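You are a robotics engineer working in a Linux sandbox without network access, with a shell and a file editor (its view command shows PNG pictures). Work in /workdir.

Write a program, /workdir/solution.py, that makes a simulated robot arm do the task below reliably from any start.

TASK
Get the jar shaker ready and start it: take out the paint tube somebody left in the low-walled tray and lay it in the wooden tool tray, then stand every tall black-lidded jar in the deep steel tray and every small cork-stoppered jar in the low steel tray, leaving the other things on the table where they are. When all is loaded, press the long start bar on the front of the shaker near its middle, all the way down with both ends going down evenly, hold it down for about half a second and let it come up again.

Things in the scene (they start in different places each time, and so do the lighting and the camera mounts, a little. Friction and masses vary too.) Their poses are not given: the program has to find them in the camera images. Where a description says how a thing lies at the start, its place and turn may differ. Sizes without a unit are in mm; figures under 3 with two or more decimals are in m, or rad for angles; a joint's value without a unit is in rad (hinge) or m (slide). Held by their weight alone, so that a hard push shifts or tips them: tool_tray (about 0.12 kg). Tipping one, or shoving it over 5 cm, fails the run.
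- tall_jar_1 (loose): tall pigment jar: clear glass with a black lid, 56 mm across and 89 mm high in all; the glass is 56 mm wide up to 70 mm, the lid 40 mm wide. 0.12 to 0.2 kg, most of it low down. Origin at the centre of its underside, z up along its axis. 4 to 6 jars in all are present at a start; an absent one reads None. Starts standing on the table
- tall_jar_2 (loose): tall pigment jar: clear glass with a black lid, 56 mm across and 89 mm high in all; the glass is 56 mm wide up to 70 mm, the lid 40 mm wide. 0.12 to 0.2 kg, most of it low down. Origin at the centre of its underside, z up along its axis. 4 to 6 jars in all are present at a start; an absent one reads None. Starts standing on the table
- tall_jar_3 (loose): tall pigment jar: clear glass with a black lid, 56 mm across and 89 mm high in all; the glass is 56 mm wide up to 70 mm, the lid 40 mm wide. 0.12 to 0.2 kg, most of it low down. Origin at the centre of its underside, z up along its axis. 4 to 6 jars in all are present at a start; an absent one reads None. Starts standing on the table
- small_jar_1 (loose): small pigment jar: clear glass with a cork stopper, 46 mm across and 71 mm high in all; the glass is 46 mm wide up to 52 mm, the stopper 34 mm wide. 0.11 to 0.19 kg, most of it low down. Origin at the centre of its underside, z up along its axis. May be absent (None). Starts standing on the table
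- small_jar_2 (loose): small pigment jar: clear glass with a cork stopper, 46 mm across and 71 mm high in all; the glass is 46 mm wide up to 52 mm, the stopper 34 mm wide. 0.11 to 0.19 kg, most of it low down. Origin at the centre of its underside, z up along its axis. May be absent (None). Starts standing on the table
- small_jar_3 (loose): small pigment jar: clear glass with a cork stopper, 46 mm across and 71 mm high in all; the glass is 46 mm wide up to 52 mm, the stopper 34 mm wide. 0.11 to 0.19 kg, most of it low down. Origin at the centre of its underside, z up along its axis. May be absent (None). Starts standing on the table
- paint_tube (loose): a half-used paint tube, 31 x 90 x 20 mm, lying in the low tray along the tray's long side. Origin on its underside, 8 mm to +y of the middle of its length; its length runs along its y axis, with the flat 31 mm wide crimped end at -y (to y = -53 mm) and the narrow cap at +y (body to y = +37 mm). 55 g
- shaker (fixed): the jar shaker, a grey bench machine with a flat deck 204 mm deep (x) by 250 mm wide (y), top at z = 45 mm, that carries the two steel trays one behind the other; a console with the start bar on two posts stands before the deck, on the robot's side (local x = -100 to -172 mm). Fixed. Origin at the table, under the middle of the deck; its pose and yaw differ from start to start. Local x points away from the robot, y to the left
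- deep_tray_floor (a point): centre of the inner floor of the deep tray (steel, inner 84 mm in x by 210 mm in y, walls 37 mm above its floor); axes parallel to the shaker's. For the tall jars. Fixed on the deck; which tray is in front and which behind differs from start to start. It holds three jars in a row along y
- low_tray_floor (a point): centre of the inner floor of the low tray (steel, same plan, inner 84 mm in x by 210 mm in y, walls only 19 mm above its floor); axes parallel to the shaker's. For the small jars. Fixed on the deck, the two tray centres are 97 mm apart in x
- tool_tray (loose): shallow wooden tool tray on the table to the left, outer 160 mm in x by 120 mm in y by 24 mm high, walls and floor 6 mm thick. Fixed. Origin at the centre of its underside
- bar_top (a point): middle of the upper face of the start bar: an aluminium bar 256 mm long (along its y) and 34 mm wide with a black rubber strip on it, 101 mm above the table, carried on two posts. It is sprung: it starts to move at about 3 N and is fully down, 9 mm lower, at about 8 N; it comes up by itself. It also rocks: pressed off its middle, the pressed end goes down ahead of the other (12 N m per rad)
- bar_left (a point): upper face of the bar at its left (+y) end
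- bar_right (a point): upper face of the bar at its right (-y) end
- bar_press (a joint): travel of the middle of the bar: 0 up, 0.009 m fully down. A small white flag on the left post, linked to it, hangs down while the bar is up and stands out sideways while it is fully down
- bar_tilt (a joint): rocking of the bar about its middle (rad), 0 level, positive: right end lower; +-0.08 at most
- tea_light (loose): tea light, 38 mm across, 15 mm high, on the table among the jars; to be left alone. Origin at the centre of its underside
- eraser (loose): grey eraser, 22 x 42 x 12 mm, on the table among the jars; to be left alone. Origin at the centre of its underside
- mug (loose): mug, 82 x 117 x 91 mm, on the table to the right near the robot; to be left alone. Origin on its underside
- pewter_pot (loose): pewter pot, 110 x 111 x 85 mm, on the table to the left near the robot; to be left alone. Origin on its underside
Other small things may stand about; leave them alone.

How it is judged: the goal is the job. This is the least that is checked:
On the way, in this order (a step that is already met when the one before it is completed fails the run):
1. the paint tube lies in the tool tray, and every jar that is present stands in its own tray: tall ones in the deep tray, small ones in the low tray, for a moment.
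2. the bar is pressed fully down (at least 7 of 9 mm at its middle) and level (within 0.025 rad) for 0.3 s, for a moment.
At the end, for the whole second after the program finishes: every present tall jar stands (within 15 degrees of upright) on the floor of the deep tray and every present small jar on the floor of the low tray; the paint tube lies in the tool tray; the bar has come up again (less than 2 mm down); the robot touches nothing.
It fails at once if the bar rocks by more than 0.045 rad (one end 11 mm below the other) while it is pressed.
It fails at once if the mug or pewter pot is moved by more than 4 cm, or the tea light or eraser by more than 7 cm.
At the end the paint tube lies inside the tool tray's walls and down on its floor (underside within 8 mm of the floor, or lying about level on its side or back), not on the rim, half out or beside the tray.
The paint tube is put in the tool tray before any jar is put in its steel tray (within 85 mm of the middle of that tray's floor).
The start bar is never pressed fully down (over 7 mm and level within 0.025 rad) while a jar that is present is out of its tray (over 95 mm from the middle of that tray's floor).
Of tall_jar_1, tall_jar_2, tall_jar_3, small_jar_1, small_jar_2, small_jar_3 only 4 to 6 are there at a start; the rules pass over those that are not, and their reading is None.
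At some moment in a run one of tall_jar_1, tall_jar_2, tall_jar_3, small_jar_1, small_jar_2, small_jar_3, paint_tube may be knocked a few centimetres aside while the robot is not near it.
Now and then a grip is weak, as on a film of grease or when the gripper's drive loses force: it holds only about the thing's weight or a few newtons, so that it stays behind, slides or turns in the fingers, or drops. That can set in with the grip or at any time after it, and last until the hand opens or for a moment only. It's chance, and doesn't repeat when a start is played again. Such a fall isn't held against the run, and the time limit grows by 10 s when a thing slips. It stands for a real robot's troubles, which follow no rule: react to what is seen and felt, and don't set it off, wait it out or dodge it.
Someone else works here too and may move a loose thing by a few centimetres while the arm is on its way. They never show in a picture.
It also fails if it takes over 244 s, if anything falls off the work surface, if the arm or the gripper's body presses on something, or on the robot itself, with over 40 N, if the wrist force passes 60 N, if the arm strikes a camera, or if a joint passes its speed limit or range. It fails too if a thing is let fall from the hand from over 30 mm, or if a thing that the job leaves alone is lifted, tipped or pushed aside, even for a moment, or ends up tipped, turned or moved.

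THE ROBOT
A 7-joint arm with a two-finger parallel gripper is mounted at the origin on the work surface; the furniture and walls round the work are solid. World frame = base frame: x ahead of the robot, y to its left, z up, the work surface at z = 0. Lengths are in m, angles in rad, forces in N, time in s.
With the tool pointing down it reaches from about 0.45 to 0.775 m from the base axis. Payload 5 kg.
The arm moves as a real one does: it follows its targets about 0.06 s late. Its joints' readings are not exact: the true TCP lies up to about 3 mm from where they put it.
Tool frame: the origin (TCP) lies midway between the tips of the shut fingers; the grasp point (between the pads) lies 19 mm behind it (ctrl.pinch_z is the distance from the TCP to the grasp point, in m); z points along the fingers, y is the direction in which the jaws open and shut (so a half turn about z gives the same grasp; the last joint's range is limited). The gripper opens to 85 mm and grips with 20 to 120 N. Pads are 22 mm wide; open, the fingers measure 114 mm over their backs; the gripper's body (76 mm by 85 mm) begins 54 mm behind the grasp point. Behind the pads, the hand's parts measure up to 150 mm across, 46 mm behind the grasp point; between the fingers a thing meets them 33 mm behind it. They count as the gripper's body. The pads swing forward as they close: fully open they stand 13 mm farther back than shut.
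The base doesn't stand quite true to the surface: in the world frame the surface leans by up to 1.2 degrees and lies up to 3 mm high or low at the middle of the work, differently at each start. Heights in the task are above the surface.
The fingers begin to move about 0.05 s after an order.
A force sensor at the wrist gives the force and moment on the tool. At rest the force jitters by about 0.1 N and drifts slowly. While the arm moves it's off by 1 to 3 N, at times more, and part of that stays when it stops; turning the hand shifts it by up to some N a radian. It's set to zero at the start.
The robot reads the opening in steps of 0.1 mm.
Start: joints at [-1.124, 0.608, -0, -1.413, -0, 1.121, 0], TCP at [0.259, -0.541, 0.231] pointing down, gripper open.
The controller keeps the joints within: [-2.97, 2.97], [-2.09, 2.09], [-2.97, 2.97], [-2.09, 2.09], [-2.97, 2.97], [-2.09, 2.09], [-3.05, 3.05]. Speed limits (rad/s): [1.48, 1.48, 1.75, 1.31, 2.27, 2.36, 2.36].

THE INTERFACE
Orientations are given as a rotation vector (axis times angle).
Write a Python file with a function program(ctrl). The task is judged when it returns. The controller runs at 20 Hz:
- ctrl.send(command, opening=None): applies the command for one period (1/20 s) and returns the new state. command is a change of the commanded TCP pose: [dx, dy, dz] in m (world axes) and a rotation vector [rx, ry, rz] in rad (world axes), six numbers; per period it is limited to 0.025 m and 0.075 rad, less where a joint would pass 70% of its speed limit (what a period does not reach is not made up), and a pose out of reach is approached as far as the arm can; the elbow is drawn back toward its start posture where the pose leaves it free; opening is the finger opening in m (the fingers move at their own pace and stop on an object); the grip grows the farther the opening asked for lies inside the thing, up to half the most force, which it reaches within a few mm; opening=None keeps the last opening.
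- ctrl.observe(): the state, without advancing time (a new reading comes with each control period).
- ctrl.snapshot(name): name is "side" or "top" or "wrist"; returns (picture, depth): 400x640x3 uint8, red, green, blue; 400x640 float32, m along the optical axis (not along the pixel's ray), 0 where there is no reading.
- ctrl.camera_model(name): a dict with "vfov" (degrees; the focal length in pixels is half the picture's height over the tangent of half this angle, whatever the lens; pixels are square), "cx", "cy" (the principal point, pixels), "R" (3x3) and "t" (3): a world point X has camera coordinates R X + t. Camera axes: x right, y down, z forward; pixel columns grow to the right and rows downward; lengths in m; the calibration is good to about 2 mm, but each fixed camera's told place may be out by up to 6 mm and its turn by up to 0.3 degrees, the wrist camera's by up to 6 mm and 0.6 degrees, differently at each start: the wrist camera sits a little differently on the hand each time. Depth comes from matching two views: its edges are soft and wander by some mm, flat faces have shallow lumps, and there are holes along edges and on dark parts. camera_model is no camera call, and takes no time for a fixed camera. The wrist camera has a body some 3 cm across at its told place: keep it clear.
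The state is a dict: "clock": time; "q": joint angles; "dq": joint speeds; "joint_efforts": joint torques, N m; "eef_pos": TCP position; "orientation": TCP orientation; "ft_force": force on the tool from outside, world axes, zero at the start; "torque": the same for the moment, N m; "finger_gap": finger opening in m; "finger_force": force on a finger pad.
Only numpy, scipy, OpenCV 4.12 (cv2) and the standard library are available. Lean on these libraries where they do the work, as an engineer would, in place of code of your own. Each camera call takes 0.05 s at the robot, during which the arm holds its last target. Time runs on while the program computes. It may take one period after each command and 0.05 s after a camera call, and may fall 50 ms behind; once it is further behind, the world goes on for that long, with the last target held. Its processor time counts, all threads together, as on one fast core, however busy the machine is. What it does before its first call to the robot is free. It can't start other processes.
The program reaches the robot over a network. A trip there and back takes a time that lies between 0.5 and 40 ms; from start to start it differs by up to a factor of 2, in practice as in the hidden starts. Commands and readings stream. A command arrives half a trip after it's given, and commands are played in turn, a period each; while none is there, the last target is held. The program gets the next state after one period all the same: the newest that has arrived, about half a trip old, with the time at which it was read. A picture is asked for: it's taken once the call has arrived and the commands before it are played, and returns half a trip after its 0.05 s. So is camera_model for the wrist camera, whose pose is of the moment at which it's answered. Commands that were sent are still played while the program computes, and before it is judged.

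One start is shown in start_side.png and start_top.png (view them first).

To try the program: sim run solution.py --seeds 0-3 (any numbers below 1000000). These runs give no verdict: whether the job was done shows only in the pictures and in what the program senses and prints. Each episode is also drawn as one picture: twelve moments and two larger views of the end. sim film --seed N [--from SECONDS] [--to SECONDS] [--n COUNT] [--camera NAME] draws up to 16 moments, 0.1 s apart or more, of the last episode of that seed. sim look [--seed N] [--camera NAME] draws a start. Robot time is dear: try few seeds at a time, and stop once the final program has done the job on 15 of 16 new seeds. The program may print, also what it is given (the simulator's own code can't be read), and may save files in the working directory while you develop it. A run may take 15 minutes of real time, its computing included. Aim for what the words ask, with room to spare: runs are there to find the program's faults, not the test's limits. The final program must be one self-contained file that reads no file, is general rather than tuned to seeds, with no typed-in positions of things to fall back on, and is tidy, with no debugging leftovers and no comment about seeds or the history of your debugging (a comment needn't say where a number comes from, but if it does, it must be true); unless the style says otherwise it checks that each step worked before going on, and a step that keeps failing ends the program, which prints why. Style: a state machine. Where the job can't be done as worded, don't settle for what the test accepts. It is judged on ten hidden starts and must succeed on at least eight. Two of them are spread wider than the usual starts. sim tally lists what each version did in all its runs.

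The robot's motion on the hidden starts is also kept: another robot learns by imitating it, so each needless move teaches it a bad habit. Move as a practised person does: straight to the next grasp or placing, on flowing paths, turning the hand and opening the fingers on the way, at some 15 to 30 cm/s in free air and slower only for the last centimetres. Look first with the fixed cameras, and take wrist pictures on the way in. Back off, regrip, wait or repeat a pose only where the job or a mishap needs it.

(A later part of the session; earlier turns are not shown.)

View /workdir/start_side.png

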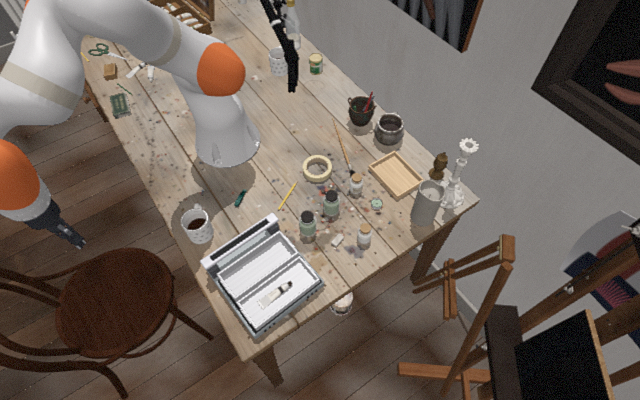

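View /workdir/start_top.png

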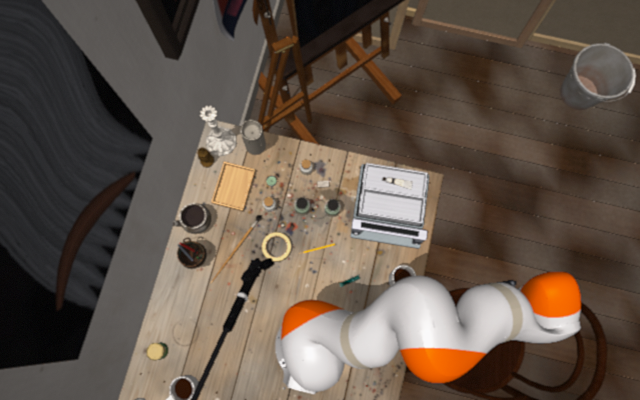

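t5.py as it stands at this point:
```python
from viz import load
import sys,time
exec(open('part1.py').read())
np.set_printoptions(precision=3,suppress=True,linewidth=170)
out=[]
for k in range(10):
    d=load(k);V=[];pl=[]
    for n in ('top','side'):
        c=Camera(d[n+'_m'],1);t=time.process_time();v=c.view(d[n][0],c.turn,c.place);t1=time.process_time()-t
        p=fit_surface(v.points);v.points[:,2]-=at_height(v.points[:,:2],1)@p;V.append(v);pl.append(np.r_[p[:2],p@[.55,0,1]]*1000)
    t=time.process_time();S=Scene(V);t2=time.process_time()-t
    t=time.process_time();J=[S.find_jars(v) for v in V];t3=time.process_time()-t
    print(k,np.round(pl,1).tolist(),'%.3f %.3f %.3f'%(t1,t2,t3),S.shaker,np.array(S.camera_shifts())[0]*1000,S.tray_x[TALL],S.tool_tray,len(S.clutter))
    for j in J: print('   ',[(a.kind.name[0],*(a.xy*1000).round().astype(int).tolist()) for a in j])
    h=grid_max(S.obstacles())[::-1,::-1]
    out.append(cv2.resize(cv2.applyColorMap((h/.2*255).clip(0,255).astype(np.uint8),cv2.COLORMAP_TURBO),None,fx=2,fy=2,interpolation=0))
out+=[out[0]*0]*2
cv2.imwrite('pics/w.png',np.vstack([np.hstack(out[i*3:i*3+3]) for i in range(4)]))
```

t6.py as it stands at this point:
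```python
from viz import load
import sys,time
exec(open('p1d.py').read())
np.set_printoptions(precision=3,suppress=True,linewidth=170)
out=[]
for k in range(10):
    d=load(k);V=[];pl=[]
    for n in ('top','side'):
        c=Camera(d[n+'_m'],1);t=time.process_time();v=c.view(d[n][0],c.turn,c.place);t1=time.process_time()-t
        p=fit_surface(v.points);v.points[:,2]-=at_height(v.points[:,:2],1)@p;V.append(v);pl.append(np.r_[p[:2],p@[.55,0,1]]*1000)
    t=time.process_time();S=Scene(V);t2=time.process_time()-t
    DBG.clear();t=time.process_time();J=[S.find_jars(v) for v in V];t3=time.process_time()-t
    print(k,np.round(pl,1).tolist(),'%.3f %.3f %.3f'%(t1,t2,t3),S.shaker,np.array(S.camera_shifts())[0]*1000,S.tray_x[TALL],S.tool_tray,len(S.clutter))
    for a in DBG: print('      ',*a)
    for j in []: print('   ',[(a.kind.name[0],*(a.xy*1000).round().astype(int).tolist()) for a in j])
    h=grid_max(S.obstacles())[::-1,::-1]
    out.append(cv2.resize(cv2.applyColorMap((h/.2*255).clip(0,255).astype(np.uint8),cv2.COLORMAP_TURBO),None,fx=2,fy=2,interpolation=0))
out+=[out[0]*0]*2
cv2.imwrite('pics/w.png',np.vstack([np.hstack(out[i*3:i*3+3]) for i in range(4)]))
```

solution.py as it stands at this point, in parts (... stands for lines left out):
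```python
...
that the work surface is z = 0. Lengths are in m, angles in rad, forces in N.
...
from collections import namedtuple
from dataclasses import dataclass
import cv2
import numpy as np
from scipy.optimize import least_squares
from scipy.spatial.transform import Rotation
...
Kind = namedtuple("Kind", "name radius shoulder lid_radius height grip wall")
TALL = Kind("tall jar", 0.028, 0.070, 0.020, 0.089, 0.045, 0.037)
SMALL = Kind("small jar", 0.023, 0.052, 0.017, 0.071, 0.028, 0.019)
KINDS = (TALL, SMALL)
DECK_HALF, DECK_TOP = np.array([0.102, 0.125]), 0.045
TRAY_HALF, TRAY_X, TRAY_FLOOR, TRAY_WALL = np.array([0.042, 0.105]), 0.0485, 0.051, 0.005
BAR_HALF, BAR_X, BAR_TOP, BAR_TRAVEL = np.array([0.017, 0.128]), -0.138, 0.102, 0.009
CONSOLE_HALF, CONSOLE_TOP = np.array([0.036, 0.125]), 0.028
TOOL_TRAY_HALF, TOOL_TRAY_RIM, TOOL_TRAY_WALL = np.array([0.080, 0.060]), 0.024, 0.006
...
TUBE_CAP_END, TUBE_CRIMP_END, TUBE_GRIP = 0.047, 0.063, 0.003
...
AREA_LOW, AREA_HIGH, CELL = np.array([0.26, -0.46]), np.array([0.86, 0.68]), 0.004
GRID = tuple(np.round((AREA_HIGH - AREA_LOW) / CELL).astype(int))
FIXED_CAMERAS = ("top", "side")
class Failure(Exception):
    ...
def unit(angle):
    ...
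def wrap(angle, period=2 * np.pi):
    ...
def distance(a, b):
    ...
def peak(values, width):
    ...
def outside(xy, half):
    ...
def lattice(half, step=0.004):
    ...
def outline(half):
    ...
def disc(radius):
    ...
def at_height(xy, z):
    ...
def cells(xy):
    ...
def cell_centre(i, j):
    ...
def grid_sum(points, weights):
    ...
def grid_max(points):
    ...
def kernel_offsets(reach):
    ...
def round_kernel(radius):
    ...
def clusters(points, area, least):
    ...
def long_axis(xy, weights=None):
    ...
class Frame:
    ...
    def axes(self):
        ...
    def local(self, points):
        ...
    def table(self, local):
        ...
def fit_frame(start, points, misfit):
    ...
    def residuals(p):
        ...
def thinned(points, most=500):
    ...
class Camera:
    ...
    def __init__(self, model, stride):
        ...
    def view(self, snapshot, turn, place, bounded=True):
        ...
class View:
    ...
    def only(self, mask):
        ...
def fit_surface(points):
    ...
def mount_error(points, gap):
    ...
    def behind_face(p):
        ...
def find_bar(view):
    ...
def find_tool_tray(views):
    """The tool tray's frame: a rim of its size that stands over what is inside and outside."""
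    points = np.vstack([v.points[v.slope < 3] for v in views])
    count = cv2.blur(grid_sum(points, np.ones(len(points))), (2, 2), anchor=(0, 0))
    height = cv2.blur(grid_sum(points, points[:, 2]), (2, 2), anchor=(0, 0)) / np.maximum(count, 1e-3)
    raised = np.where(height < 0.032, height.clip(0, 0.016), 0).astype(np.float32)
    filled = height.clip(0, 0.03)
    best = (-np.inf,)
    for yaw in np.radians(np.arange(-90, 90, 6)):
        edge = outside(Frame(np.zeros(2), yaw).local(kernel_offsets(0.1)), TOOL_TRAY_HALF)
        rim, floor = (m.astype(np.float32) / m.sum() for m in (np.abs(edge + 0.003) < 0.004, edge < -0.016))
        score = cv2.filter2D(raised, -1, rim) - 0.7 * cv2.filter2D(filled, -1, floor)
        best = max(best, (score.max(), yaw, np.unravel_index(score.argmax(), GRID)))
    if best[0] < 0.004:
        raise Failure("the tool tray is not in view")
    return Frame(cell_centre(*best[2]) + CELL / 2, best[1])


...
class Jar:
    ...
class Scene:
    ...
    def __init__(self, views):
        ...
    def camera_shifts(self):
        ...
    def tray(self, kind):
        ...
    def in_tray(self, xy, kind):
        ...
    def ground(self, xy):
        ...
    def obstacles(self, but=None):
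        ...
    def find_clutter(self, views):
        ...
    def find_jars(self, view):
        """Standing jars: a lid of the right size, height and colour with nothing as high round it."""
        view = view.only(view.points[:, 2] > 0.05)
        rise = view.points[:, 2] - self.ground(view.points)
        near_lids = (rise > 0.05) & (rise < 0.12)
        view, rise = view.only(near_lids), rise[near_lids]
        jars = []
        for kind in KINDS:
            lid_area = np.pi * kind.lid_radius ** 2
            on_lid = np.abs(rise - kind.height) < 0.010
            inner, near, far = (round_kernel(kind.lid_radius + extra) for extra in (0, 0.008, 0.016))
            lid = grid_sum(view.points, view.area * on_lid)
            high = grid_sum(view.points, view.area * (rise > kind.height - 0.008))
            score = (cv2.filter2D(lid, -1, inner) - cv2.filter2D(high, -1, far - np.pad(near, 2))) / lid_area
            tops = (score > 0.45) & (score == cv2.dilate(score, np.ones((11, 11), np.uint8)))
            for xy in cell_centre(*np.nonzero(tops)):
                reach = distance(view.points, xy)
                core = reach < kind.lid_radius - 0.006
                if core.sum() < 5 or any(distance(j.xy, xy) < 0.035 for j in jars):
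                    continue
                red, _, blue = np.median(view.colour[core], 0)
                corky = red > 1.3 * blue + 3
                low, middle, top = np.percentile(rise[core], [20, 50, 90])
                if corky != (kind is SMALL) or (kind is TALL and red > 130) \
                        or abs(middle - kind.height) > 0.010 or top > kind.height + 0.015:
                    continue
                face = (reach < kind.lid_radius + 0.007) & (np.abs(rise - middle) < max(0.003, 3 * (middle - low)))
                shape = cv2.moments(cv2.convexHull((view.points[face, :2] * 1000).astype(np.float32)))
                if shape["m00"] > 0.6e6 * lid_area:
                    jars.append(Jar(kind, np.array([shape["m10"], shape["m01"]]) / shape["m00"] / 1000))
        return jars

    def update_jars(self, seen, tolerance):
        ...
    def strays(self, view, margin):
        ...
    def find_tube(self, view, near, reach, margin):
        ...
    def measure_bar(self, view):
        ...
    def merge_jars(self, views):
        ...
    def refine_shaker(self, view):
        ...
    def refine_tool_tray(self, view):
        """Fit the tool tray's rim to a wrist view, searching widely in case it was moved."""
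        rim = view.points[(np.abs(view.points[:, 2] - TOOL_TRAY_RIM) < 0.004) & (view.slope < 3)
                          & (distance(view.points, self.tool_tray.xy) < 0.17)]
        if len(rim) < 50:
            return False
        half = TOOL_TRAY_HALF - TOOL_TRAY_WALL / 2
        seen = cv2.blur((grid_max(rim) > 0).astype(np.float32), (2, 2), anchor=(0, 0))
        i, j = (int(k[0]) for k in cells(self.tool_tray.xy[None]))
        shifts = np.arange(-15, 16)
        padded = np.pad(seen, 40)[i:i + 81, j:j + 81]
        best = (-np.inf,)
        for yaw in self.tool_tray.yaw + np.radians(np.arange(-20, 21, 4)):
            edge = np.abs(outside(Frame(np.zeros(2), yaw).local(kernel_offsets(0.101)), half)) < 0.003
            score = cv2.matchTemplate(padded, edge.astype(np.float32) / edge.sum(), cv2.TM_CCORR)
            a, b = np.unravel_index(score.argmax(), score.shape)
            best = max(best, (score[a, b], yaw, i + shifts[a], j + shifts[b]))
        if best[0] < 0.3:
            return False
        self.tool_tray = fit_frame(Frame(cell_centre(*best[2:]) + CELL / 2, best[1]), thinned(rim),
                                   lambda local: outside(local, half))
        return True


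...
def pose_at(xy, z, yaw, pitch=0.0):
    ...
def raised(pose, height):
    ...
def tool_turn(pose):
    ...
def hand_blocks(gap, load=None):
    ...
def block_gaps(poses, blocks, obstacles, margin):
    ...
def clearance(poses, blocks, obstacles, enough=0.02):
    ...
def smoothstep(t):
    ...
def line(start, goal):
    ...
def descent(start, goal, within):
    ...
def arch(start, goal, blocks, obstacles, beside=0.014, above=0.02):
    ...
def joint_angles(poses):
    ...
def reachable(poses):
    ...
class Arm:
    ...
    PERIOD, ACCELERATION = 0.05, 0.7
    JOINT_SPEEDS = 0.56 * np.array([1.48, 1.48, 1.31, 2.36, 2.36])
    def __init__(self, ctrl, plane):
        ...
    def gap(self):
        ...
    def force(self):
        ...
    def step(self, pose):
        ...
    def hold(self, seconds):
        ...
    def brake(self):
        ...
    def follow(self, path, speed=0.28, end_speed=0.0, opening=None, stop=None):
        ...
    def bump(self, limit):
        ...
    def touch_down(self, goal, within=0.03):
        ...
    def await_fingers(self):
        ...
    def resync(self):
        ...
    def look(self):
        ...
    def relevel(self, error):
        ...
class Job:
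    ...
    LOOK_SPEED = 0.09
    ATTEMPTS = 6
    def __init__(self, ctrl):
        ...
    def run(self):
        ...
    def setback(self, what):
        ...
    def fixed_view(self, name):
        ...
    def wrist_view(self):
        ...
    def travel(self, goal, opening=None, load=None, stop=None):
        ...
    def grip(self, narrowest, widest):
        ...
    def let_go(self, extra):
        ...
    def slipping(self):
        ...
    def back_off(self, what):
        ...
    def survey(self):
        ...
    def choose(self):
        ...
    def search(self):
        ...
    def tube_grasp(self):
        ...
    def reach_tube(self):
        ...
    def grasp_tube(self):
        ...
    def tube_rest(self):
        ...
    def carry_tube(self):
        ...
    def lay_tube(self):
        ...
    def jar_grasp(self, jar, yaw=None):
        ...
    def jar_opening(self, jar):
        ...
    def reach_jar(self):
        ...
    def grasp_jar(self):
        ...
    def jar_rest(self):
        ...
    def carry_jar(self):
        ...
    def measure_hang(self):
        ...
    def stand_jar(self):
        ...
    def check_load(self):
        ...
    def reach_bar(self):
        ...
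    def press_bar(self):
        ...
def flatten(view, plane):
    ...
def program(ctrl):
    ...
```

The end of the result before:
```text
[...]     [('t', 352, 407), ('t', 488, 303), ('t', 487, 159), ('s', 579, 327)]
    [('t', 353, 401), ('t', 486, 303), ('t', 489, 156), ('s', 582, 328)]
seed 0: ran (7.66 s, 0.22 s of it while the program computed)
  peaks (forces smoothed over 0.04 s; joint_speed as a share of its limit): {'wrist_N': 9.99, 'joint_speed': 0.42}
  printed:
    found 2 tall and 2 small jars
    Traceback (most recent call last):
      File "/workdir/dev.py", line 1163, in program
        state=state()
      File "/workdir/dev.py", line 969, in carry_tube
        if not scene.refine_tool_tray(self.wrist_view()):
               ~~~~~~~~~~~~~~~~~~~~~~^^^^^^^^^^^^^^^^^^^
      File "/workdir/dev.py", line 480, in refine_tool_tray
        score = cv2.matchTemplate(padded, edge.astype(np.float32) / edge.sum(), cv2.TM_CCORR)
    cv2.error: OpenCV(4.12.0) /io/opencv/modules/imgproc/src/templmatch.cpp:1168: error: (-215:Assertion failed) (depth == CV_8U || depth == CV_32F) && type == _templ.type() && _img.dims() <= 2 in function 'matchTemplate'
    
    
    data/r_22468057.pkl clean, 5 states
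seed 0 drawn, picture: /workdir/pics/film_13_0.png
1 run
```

```bash
cd /workdir; python3 - <<'E'
s=open('solution.py').read()
s=s.replace("edge.astype(np.float32) / edge.sum(), cv2","(edge / edge.sum()).astype(np.float32), cv2")
s=s.replace("(m.astype(np.float32) / m.sum() for","((m / m.sum()).astype(np.float32) for")
s=s.replace("""                low, middle, top = np.percentile(rise[core], [20, 50, 90])
""","""                middle, top = np.percentile(rise[core], [50, 90])
""").replace("""                face = (reach < kind.lid_radius + 0.007) & (np.abs(rise - middle) < max(0.003, 3 * (middle - low)))
""","""                blur = max(0.003, 2.2 * np.sqrt(view.area[core].mean()))
                face = (reach < kind.lid_radius + 0.007) & (np.abs(rise - middle) < blur)
""")
open('solution.py','w').write(s)
E
sed -i 's/part1.py/solution.py/' t5.py; python3 t5.py | grep -v Frame; cat solution.py wrap.py > dev.py; sim run dev.py --seeds 0
```

```text
    [('t', 467, 59), ('t', 525, 148), ('s', 557, 279), ('s', 605, 155)]
    [('t', 474, 61), ('t', 533, 149), ('s', 562, 286), ('s', 611, 159)]
    [('t', 412, 245), ('t', 479, 178), ('t', 543, 250), ('s', 433, 61), ('s', 610, 140)]
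    [('t', 418, 249), ('t', 483, 181), ('t', 553, 247), ('s', 441, 61), ('s', 504, 348), ('s', 616, 141)]
    [('t', 434, 113), ('t', 528, 398), ('s', 473, 207), ('s', 650, 242)]
    [('t', 436, 114), ('t', 530, 395), ('s', 473, 202), ('s', 654, 241)]
    [('t', 532, 143), ('t', 625, 129), ('s', 502, 211), ('s', 669, 205)]
    [('t', 537, 139), ('t', 627, 126), ('s', 505, 211), ('s', 671, 203)]
    [('t', 411, 96), ('t', 451, 202), ('t', 587, 175), ('s', 496, 302), ('s', 583, 275), ('s', 644, 93)]
    [('t', 420, 92), ('t', 458, 205), ('t', 589, 177), ('s', 502, 306), ('s', 589, 277), ('s', 648, 98)]
    [('t', 598, 153), ('s', 422, 200), ('s', 429, 95), ('s', 509, 115)]
    [('t', 598, 155), ('s', 418, 200), ('s', 432, 95), ('s', 506, 122)]
    [('t', 416, 210), ('t', 551, 172), ('t', 655, 43), ('s', 462, 327), ('s', 536, 291), ('s', 557, 404)]
    [('t', 423, 212), ('t', 558, 169), ('t', 661, 39), ('s', 468, 328), ('s', 542, 291), ('s', 565, 405)]
    [('t', 432, 205), ('t', 466, 122), ('s', 632, 76), ('s', 640, 266)]
    [('t', 437, 211), ('t', 469, 122), ('s', 601, 192), ('s', 635, 77), ('s', 640, 269)]
    [('t', 418, 82), ('t', 635, 214), ('t', 637, 78), ('s', 444, 289), ('s', 481, 149)]
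    [('t', 423, 76), ('t', 636, 76), ('t', 637, 207), ('s', 449, 287), ('s', 485, 145)]
    [('t', 352, 407), ('t', 488, 302), ('t', 488, 161), ('s', 580, 327)]
    [('t', 353, 401), ('t', 486, 303), ('t', 489, 156), ('s', 579, 328)]
seed 0: ran (24.62 s, 0.21 s of it while the program computed)
  peaks (forces smoothed over 0.04 s; joint_speed as a share of its limit): {'wrist_N': 26.13, 'joint_speed': 0.42}
  printed:
    found 2 tall and 2 small jars
    10.9 s: the fingers missed a jar
    13.3 s: the fingers missed a jar
    15.8 s: the fingers missed a jar
    18.3 s: the fingers missed a jar
    20.8 s: the fingers missed a jar
    23.3 s: the fingers missed a jar
    stopped: the fingers missed a jar, 6 times
    data/r_22472736.pkl survey@0.0 choose@0.4 reach_tube@0.4 grasp_tube@2.6 carry_tube@3.6 lay_tube@6.3 choose@7.5 reach_jar@7.5 grasp_jar@9.5 reach_jar@11.3 grasp_jar@11.9 reach_jar@13.8 grasp_jar@14.4 reach_jar@16.3 grasp_jar@16.9 reach_jar@18.8 grasp_jar@19.4 reach_jar@21.3 grasp_jar@21.8
seed 0 drawn, picture: /workdir/pics/film_14_0.png
1 run
```

```bash
cd /workdir; cat > tr.py <<'E'
import pickle,sys,numpy as np
np.set_printoptions(precision=1,suppress=True,linewidth=200)
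L,S,E,M=pickle.load(open(sys.argv[1],'rb'));a,b=map(float,sys.argv[2:4])
for n,c,op,s,p in L:
    if a<=s['clock']<=b: print('%-11s %.2f'%(n,s['clock']),p[:3]*1000,'%.0f'%np.degrees(p[3]),s['eef_pos']*1000,'v %.0f'%(np.linalg.norm(c[:3])*20000),s['ft_force'],'op %.1f gap %.1f ff %.1f'%(op*1000,s['finger_gap']*1000,s['finger_force']))
E
python3 tr.py data/r_22472736.pkl 2.4 4; python3 tr.py data/r_22472736.pkl 6.1 7.8;python3 tr.py data/r_22472736.pkl 9.3 11.2
sed 's/                if shape\["m00"\] > 0.6e6/                print(kind.name,xy,shape["m00"]\/lid_area\/1e6,face.sum())\n&/' solution.py > p1d.py; sed 's/solution.py/p1d.py/;s/range(10)/(1,7)/;/^cv2.imwrite/d' t5.py > t6.py; python3 t6.py | grep small | head -20
```

View /workdir/pics/film_14_0.png

```text
reach_tube  2.43 [ 518.4 -142.6  162.2] -97 [ 516.4 -148.9  163.8] v 175 [ 2.1  1.7 -0.5] op 44.0 gap 44.0 ff 0.0
reach_tube  2.48 [ 521.6 -137.7  155.8] -97 [ 520.4 -142.5  157.7] v 140 [ 1.4  1.3 -0.2] op 44.0 gap 44.0 ff 0.0
reach_tube  2.53 [ 523.1 -135.5  149.3] -97 [ 522.8 -138.6  151.4] v 108 [-0.4  1.2  0.1] op 44.0 gap 44.0 ff 0.0
grasp_tube  2.67 [ 523.6 -134.7  143.7] -97 [ 523.9 -136.4  142.1] v 123 [-0.2  0.1  1.3] op 38.0 gap 44.0 ff 0.0
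grasp_tube  2.72 [ 523.6 -134.7  137.5] -97 [ 524.3 -136.6  139.3] v 139 [1.  0.8 1.7] op 38.0 gap 41.6 ff 0.0
grasp_tube  2.77 [ 523.7 -134.7  130.5] -97 [ 524.3 -136.6  133.3] v 139 [ 1.5  1.2 -0.3] op 38.0 gap 38.1 ff 0.0
grasp_tube  2.82 [ 523.7 -134.7  123.6] -97 [ 524.2 -136.5  126.3] v 139 [ 0.6  0.1 -0.2] op 38.0 gap 38.0 ff 0.0
grasp_tube  2.87 [ 523.7 -134.7  116.6] -96 [ 524.1 -136.4  119.3] v 139 [ 0.4 -0.9  0.2] op 38.0 gap 38.0 ff 0.0
grasp_tube  2.92 [ 523.8 -134.8  109.7] -96 [ 524.1 -136.3  112.3] v 139 [ 1.6 -0.1 -0.3] op 38.0 gap 38.0 ff 0.0
grasp_tube  2.97 [ 523.8 -134.8  102.7] -95 [ 524.1 -136.2  105.4] v 139 [0.9 0.3 0.7] op 38.0 gap 38.0 ff 0.0
grasp_tube  3.02 [ 523.8 -134.8   95.8] -95 [ 524.1 -136.2   98.4] v 139 [-0.3 -2.   1.1] op 38.0 gap 38.0 ff 0.0
grasp_tube  3.07 [ 523.9 -134.8   88.8] -95 [ 524.1 -136.1   91.4] v 139 [0.6 0.5 0.2] op 38.0 gap 38.0 ff 0.0
grasp_tube  3.12 [ 523.9 -134.8   81.8] -95 [ 524.1 -136.    84.5] v 139 [ 1.  -0.1 -0.6] op 38.0 gap 38.0 ff 0.0
grasp_tube  3.17 [ 523.9 -134.8   74.9] -95 [ 524.1 -135.9   77.5] v 139 [-0.1 -0.2 -0.8] op 38.0 gap 38.0 ff 0.0
grasp_tube  3.22 [ 523.9 -134.8   67.9] -95 [ 524.1 -135.8   70.5] v 121 [ 0.2 -1.3  0.3] op 38.0 gap 38.0 ff 0.0
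grasp_tube  3.27 [ 523.9 -134.8   61.8] -95 [ 524.  -135.7   64. ] v 87 [ 1.  -0.3 -0.3] op 38.0 gap 38.0 ff 0.0
grasp_tube  3.32 [ 523.9 -134.8   57.5] -95 [ 523.9 -135.6   58.7] v 52 [ 1.2 -1.5 -1.6] op 38.0 gap 38.0 ff 0.0
grasp_tube  3.37 [ 523.9 -134.8   54.9] -95 [ 523.9 -135.5   55.1] v 18 [ 0.3 -1.1 -1.5] op 38.0 gap 38.0 ff 0.0
grasp_tube  3.42 [ 523.9 -134.8   54. ] -95 [ 523.8 -135.5   53.2] v 0 [-0.2 -0.3 -0.9] op 0.0 gap 38.0 ff 0.0
grasp_tube  3.47 [ 523.9 -134.8   54. ] -95 [ 523.9 -135.5   52.6] v 0 [-0.   0.  -0.6] op 0.0 gap 35.6 ff 0.0
grasp_tube  3.52 [ 523.9 -134.8   54. ] -95 [ 523.9 -135.5   52.6] v 0 [ 0.1 -0.  -0.2] op 0.0 gap 28.4 ff 0.0
grasp_tube  3.57 [ 523.9 -134.8   54. ] -95 [ 524.  -135.5   52.8] v 0 [-5.   0.7 22.1] op 0.0 gap 21.9 ff 61.0
grasp_tube  3.62 [ 523.9 -134.8   54. ] -95 [ 524.1 -135.6   52.9] v 0 [-1.2  0.2  7.5] op 0.0 gap 21.8 ff 58.6
carry_tube  3.67 [ 523.9 -134.8   54. ] -95 [ 524.1 -135.6   53. ] v 43 [-0.5 -0.1  5.7] op 0.0 gap 21.8 ff 58.4
carry_tube  3.72 [ 523.9 -134.8   56.1] -95 [ 524.  -135.5   53.8] v 43 [-0.2 -0.1 -1.7] op 0.0 gap 21.8 ff 58.7
carry_tube  3.77 [ 523.9 -134.8   58.3] -95 [ 523.9 -135.6   55.8] v 74 [ 0.6 -0.4 -1.3] op 0.0 gap 21.8 ff 58.7
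carry_tube  3.82 [ 523.9 -134.8   62. ] -95 [ 523.9 -135.6   58.7] v 118 [ 1.6 -0.3 -2.2] op 0.0 gap 21.8 ff 58.7
carry_tube  3.87 [ 523.9 -134.8   67.9] -95 [ 523.8 -135.6   63.3] v 152 [ 1.   0.  -2.6] op 0.0 gap 21.8 ff 58.7
carry_tube  3.92 [ 523.9 -134.8   75.5] -95 [ 523.9 -135.7   69.9] v 190 [ 0.9  0.  -3.3] op 0.0 gap 21.8 ff 58.7
carry_tube  3.97 [ 523.9 -134.8   85. ] -95 [ 523.9 -135.8   78.4] v 201 [ 0.  -0.3 -2.3] op 0.0 gap 21.8 ff 58.7
carry_tube  6.12 [477.6 393.2 113. ] -0 [478.6 385.5 121.1] v 198 [-1.5  1.8  0.5] op 0.0 gap 21.8 ff 58.7
carry_tube  6.17 [476.9 401.9 108.4] -0 [477.6 395.7 117.2] v 169 [-1.8  1.   1.3] op 0.0 gap 21.8 ff 58.7
carry_tube  6.22 [476.4 407.9 102.5] -0 [476.9 403.3 112.2] v 140 [-1.3 -0.   0.8] op 0.0 gap 21.8 ff 58.7
carry_tube  6.27 [476.1 411.2  96.3] -0 [476.4 408.2 106.2] v 106 [-2.2  1.3 -0.7] op 0.0 gap 21.8 ff 58.7
lay_tube    6.39 [476.  412.   91.8] 0 [475.9 410.7  97.1] v 114 [-1.7 -1.   0.3] op 0.0 gap 21.8 ff 58.7
lay_tube    6.44 [475.9 412.1  86.1] -0 [476.3 411.   94.6] v 142 [-1.2 -0.3  1.9] op 0.0 gap 21.8 ff 58.7
lay_tube    6.49 [475.5 412.3  79. ] -0 [476.2 411.2  88.8] v 149 [-2.  -0.4 -0.5] op 0.0 gap 21.8 ff 58.7
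lay_tube    6.54 [474.9 412.6  71.6] -1 [475.6 411.5  81.6] v 149 [-2.  -1.5 -0.4] op 0.0 gap 21.8 ff 58.7
lay_tube    6.59 [474.2 413.   64.1] -1 [474.8 411.9  74. ] v 149 [-1.6 -0.9 -1.6] op 0.0 gap 21.8 ff 58.7
lay_tube    6.64 [473.6 413.4  56.7] -1 [474.1 412.3  66.6] v 149 [-0.8 -0.7 -0.3] op 0.0 gap 21.8 ff 58.7
lay_tube    6.69 [473.1 413.7  49.3] -2 [473.5 412.8  59.1] v 149 [ 0.7 -0.1 -0. ] op 0.0 gap 21.8 ff 58.7
lay_tube    6.74 [472.9 413.8  41.8] -2 [473.1 413.1  51.7] v 149 [-1.5 -0.5 -0.1] op 0.0 gap 21.8 ff 58.7
lay_tube    6.79 [472.9 413.8  34.3] -2 [473.  413.3  44.2] v 147 [-1.4 -0.8 -0.9] op 0.0 gap 21.8 ff 58.7
lay_tube    6.84 [472.9 413.8  27. ] -2 [473.  413.4  36.9] v 121 [-0.3 -0.7 -0.4] op 0.0 gap 21.8 ff 58.7
lay_tube    6.89 [472.9 413.8  21. ] -2 [472.9 413.4  30.1] v 90 [-0.8 -0.6 -0.2] op 0.0 gap 21.8 ff 58.7
lay_tube    6.94 [472.9 413.8  16.5] -2 [472.8 413.4  24.7] v 60 [-1.  -0.  -1.4] op 0.0 gap 21.8 ff 58.7
lay_tube    6.99 [472.9 413.8  13.5] -2 [472.8 413.5  20.8] v 29 [-0.8 -0.3 -1.6] op 0.0 gap 21.8 ff 58.7
lay_tube    7.04 [472.9 413.8  12. ] -2 [472.8 413.5  18.4] v 14 [-1.1 -0.6 -1.4] op 0.0 gap 21.8 ff 58.7
lay_tube    7.09 [472.9 413.8  11.3] -2 [472.8 413.5  17.3] v 12 [-1.5 -0.  -0.9] op 0.0 gap 21.8 ff 58.7
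lay_tube    7.14 [472.9 413.8  10.7] -2 [472.9 413.6  16.7] v 12 [-1.2 -0.  -0.1] op 0.0 gap 21.8 ff 58.7
lay_tube    7.19 [472.9 413.8  10.1] -2 [472.9 413.6  16.1] v 12 [-1.1 -0.  -0.1] op 0.0 gap 21.8 ff 58.7
lay_tube    7.24 [472.9 413.8   9.5] -2 [472.9 413.6  15.6] v 12 [-0.9  0.1 -0.9] op 0.0 gap 21.8 ff 58.7
lay_tube    7.29 [472.9 413.8   8.9] -2 [472.9 413.7  15. ] v 12 [-4.1 -2.4 15.2] op 0.0 gap 21.8 ff 60.8
lay_tube    7.34 [472.9 413.8   8.3] -2 [473.  413.8  14.9] v 0 [-5.7 -4.5 29.2] op 33.8 gap 21.8 ff 62.6
lay_tube    7.47 [472.9 413.8   8.3] -2 [472.9 413.7  14.1] v 0 [-1.  -0.3 -0.5] op 33.8 gap 33.5 ff 0.0
reach_jar   7.53 [472.9 413.8   8.3] -2 [472.9 413.7  14.1] v 36 [-0.6 -0.2 -0.9] op 33.8 gap 33.8 ff 0.0
reach_jar   7.58 [472.9 413.8  10.1] -2 [472.8 413.6  14.9] v 36 [-0.8 -0.1 -1.4] op 33.8 gap 33.8 ff 0.0
reach_jar   7.62 [472.9 413.8  11.9] -2 [472.9 413.6  16.6] v 85 [-0.9  0.2 -1.8] op 33.8 gap 33.8 ff 0.0
reach_jar   7.67 [472.9 413.8  16.1] -2 [472.8 413.5  19.5] v 122 [-1.7 -0.  -2. ] op 33.8 gap 33.8 ff 0.0
reach_jar   7.72 [472.9 413.8  22.2] -2 [472.8 413.4  24.5] v 156 [-1.7  0.5 -2.4] op 33.8 gap 33.8 ff 0.0
reach_jar   7.78 [472.9 413.8  30. ] -2 [472.8 413.3  31.3] v 183 [-1.1  0.6 -1.4] op 78.0 gap 33.8 ff 0.0
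reach_jar   9.32 [470.4  70.3 148.8] -97 [471.1  72.9 150.9] v 145 [ 0.9 -1.5  1.3] op 78.0 gap 78.0 ff 0.0
reach_jar   9.38 [470.4  64.1 145. ] -97 [471.1  65.6 148.1] v 135 [ 0.  -2.2  1.8] op 78.0 gap 78.0 ff 0.0
reach_jar   9.43 [470.4  60.6 139.3] -97 [471.   60.5 143.4] v 108 [ 0.4 -1.9  1.7] op 78.0 gap 78.0 ff 0.0
grasp_jar   9.55 [470.4  59.5 133.9] -97 [470.6  57.5 134.7] v 120 [-0.4 -0.4  1.2] op 78.0 gap 78.0 ff 0.0
grasp_jar   9.60 [470.5  59.7 127.9] -97 [471.   57.7 131.8] v 151 [ 1.3 -1.1  4.1] op 78.0 gap 78.0 ff 0.0
grasp_jar   9.65 [471.1  60.1 120.4] -97 [471.4  58.1 125.6] v 157 [ 1.1 -1.5  1.4] op 78.0 gap 78.0 ff 0.0
grasp_jar   9.70 [471.9  60.7 112.6] -97 [472.   58.8 118.1] v 157 [ 0.5 -0.  -0.2] op 78.0 gap 78.0 ff 0.0
grasp_jar   9.75 [472.9  61.4 104.9] -97 [472.8  59.5 110.3] v 157 [ 0.2 -0.9 -0. ] op 78.0 gap 78.0 ff 0.0
grasp_jar   9.80 [473.9  62.1  97.1] -97 [473.7  60.3 102.5] v 157 [0.4 0.1 0.4] op 78.0 gap 78.0 ff 0.0
grasp_jar   9.85 [474.6  62.7  89.3] -97 [474.5  61.1  94.7] v 157 [0.5 0.  0.7] op 78.0 gap 78.0 ff 0.0
grasp_jar   9.90 [475.   63.   81.5] -97 [475.1  61.6  86.9] v 157 [-0.4  0.7 -0.5] op 78.0 gap 78.0 ff 0.0
grasp_jar   9.95 [475.1  63.   73.7] -97 [475.3  61.9  79.1] v 157 [ 0.   0.5 -0.5] op 78.0 gap 78.0 ff 0.0
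grasp_jar   10.00 [475.1  63.   65.9] -97 [475.3  62.   71.3] v 149 [ 0.3  1.1 -1. ] op 78.0 gap 78.0 ff 0.0
grasp_jar   10.05 [475.1  63.   58.4] -97 [475.3  62.1  63.6] v 117 [ 0.4  1.2 -1.3] op 78.0 gap 78.0 ff 0.0
grasp_jar   10.10 [475.1  63.   52.5] -97 [475.2  62.2  56.9] v 84 [ 1.3 -0.  -1.2] op 78.0 gap 78.0 ff 0.0
grasp_jar   10.15 [475.1  63.   48.4] -97 [475.1  62.3  51.7] v 50 [ 0.7  0.9 -2.2] op 78.0 gap 78.0 ff 0.0
grasp_jar   10.20 [475.1  63.   45.9] -97 [475.1  62.3  48.3] v 17 [ 0.2  0.3 -2. ] op 78.0 gap 78.0 ff 0.0
grasp_jar   10.25 [475.1  63.   45. ] -97 [475.   62.3  46.5] v 0 [-0.3 -0.  -1.1] op 0.0 gap 78.0 ff 0.0
grasp_jar   10.30 [475.1  63.   45. ] -97 [475.1  62.3  46. ] v 0 [ 0.5 -0.6 -0.5] op 0.0 gap 75.6 ff 0.0
grasp_jar   10.43 [475.1  63.   45. ] -97 [475.2  62.4  46. ] v 0 [ 0.5 -0.5 -0.1] op 0.0 gap 56.9 ff 0.0
grasp_jar   10.48 [475.1  63.   45. ] -97 [475.2  62.4  46.3] v 0 [-2.4 -0.8 40.9] op 0.0 gap 51.4 ff 56.1
grasp_jar   10.53 [475.1  63.   45. ] -97 [475.4  62.4  46.5] v 0 [-3.1 -0.5 23.7] op 0.0 gap 51.3 ff 58.3
grasp_jar   10.58 [475.1  63.   45. ] -97 [475.4  62.4  46.5] v 0 [-3.1 -0.7 24.1] op 85.0 gap 51.3 ff 58.4
grasp_jar   10.71 [475.1  63.   45. ] -97 [475.3  62.3  46.1] v 0 [ 0.4 -0.4 -0.1] op 85.0 gap 64.3 ff 0.0
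grasp_jar   10.76 [475.1  63.   45. ] -97 [475.2  62.4  46.1] v 0 [ 0.2 -0.3  0. ] op 85.0 gap 71.3 ff 0.0
grasp_jar   10.81 [475.1  63.   45. ] -97 [475.2  62.4  46. ] v 0 [ 0.3 -0.3  0.1] op 85.0 gap 78.0 ff 0.0
grasp_jar   10.86 [475.1  63.   45. ] -97 [475.2  62.4  46. ] v 0 [ 0.4 -0.2  0.3] op 85.0 gap 84.1 ff 0.0
grasp_jar   10.91 [475.1  63.   45. ] -97 [475.2  62.4  46. ] v 15 [ 0.7 -0.2 -0.2] op 85.0 gap 84.9 ff 0.0
grasp_jar   10.96 [475.1  63.   45.7] -97 [475.2  62.4  46.4] v 44 [ 0.9 -0.1 -1.2] op 85.0 gap 84.9 ff 0.0
grasp_jar   11.01 [475.1  63.   48. ] -97 [475.1  62.3  47.8] v 74 [ 0.6 -0.3 -1.4] op 85.0 gap 84.9 ff 0.0
grasp_jar   11.06 [475.1  63.   51.7] -97 [475.1  62.3  50.6] v 104 [ 1.   0.  -1.2] op 85.0 gap 84.9 ff 0.0
grasp_jar   11.11 [475.1  63.   56.9] -97 [475.1  62.2  55. ] v 126 [ 0.4 -1.2 -1.8] op 85.0 gap 84.9 ff 0.0
grasp_jar   11.16 [475.1  63.   63.1] -97 [475.1  62.2  60.6] v 104 [-0.8  0.7 -0.8] op 85.0 gap 84.9 ff 0.0
small jar [0.434 0.062] 0.7357295943797341 57
small jar [0.502 0.346] 0.5942546744674825 47
small jar [0.61  0.138] 0.6870252047465438 48
small jar [0.442 0.058] 0.7817557623671184 69
small jar [0.506 0.346] 0.9091392543330711 68
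small jar [0.618 0.142] 0.7423599834647334 74
small jar [0.434 0.062] 0.7357295943797341 57
small jar [0.502 0.346] 0.5942546744674825 47
small jar [0.61  0.138] 0.6870252047465438 48
small jar [0.442 0.058] 0.7817557623671184 69
small jar [0.506 0.346] 0.9091392543330711 68
small jar [0.618 0.142] 0.7423599834647334 74
small jar [0.594 0.186] 0.5749302156164702 45
small jar [0.63  0.078] 0.7489685031863677 51
small jar [0.642 0.266] 0.7670212739735922 54
small jar [0.602 0.19 ] 0.7492332814250431 71
small jar [0.634 0.078] 0.764677925960395 83
small jar [0.642 0.27 ] 0.8214122270560613 76
small jar [0.594 0.186] 0.5749302156164702 45
small jar [0.63  0.078] 0.7489685031863677 51
```

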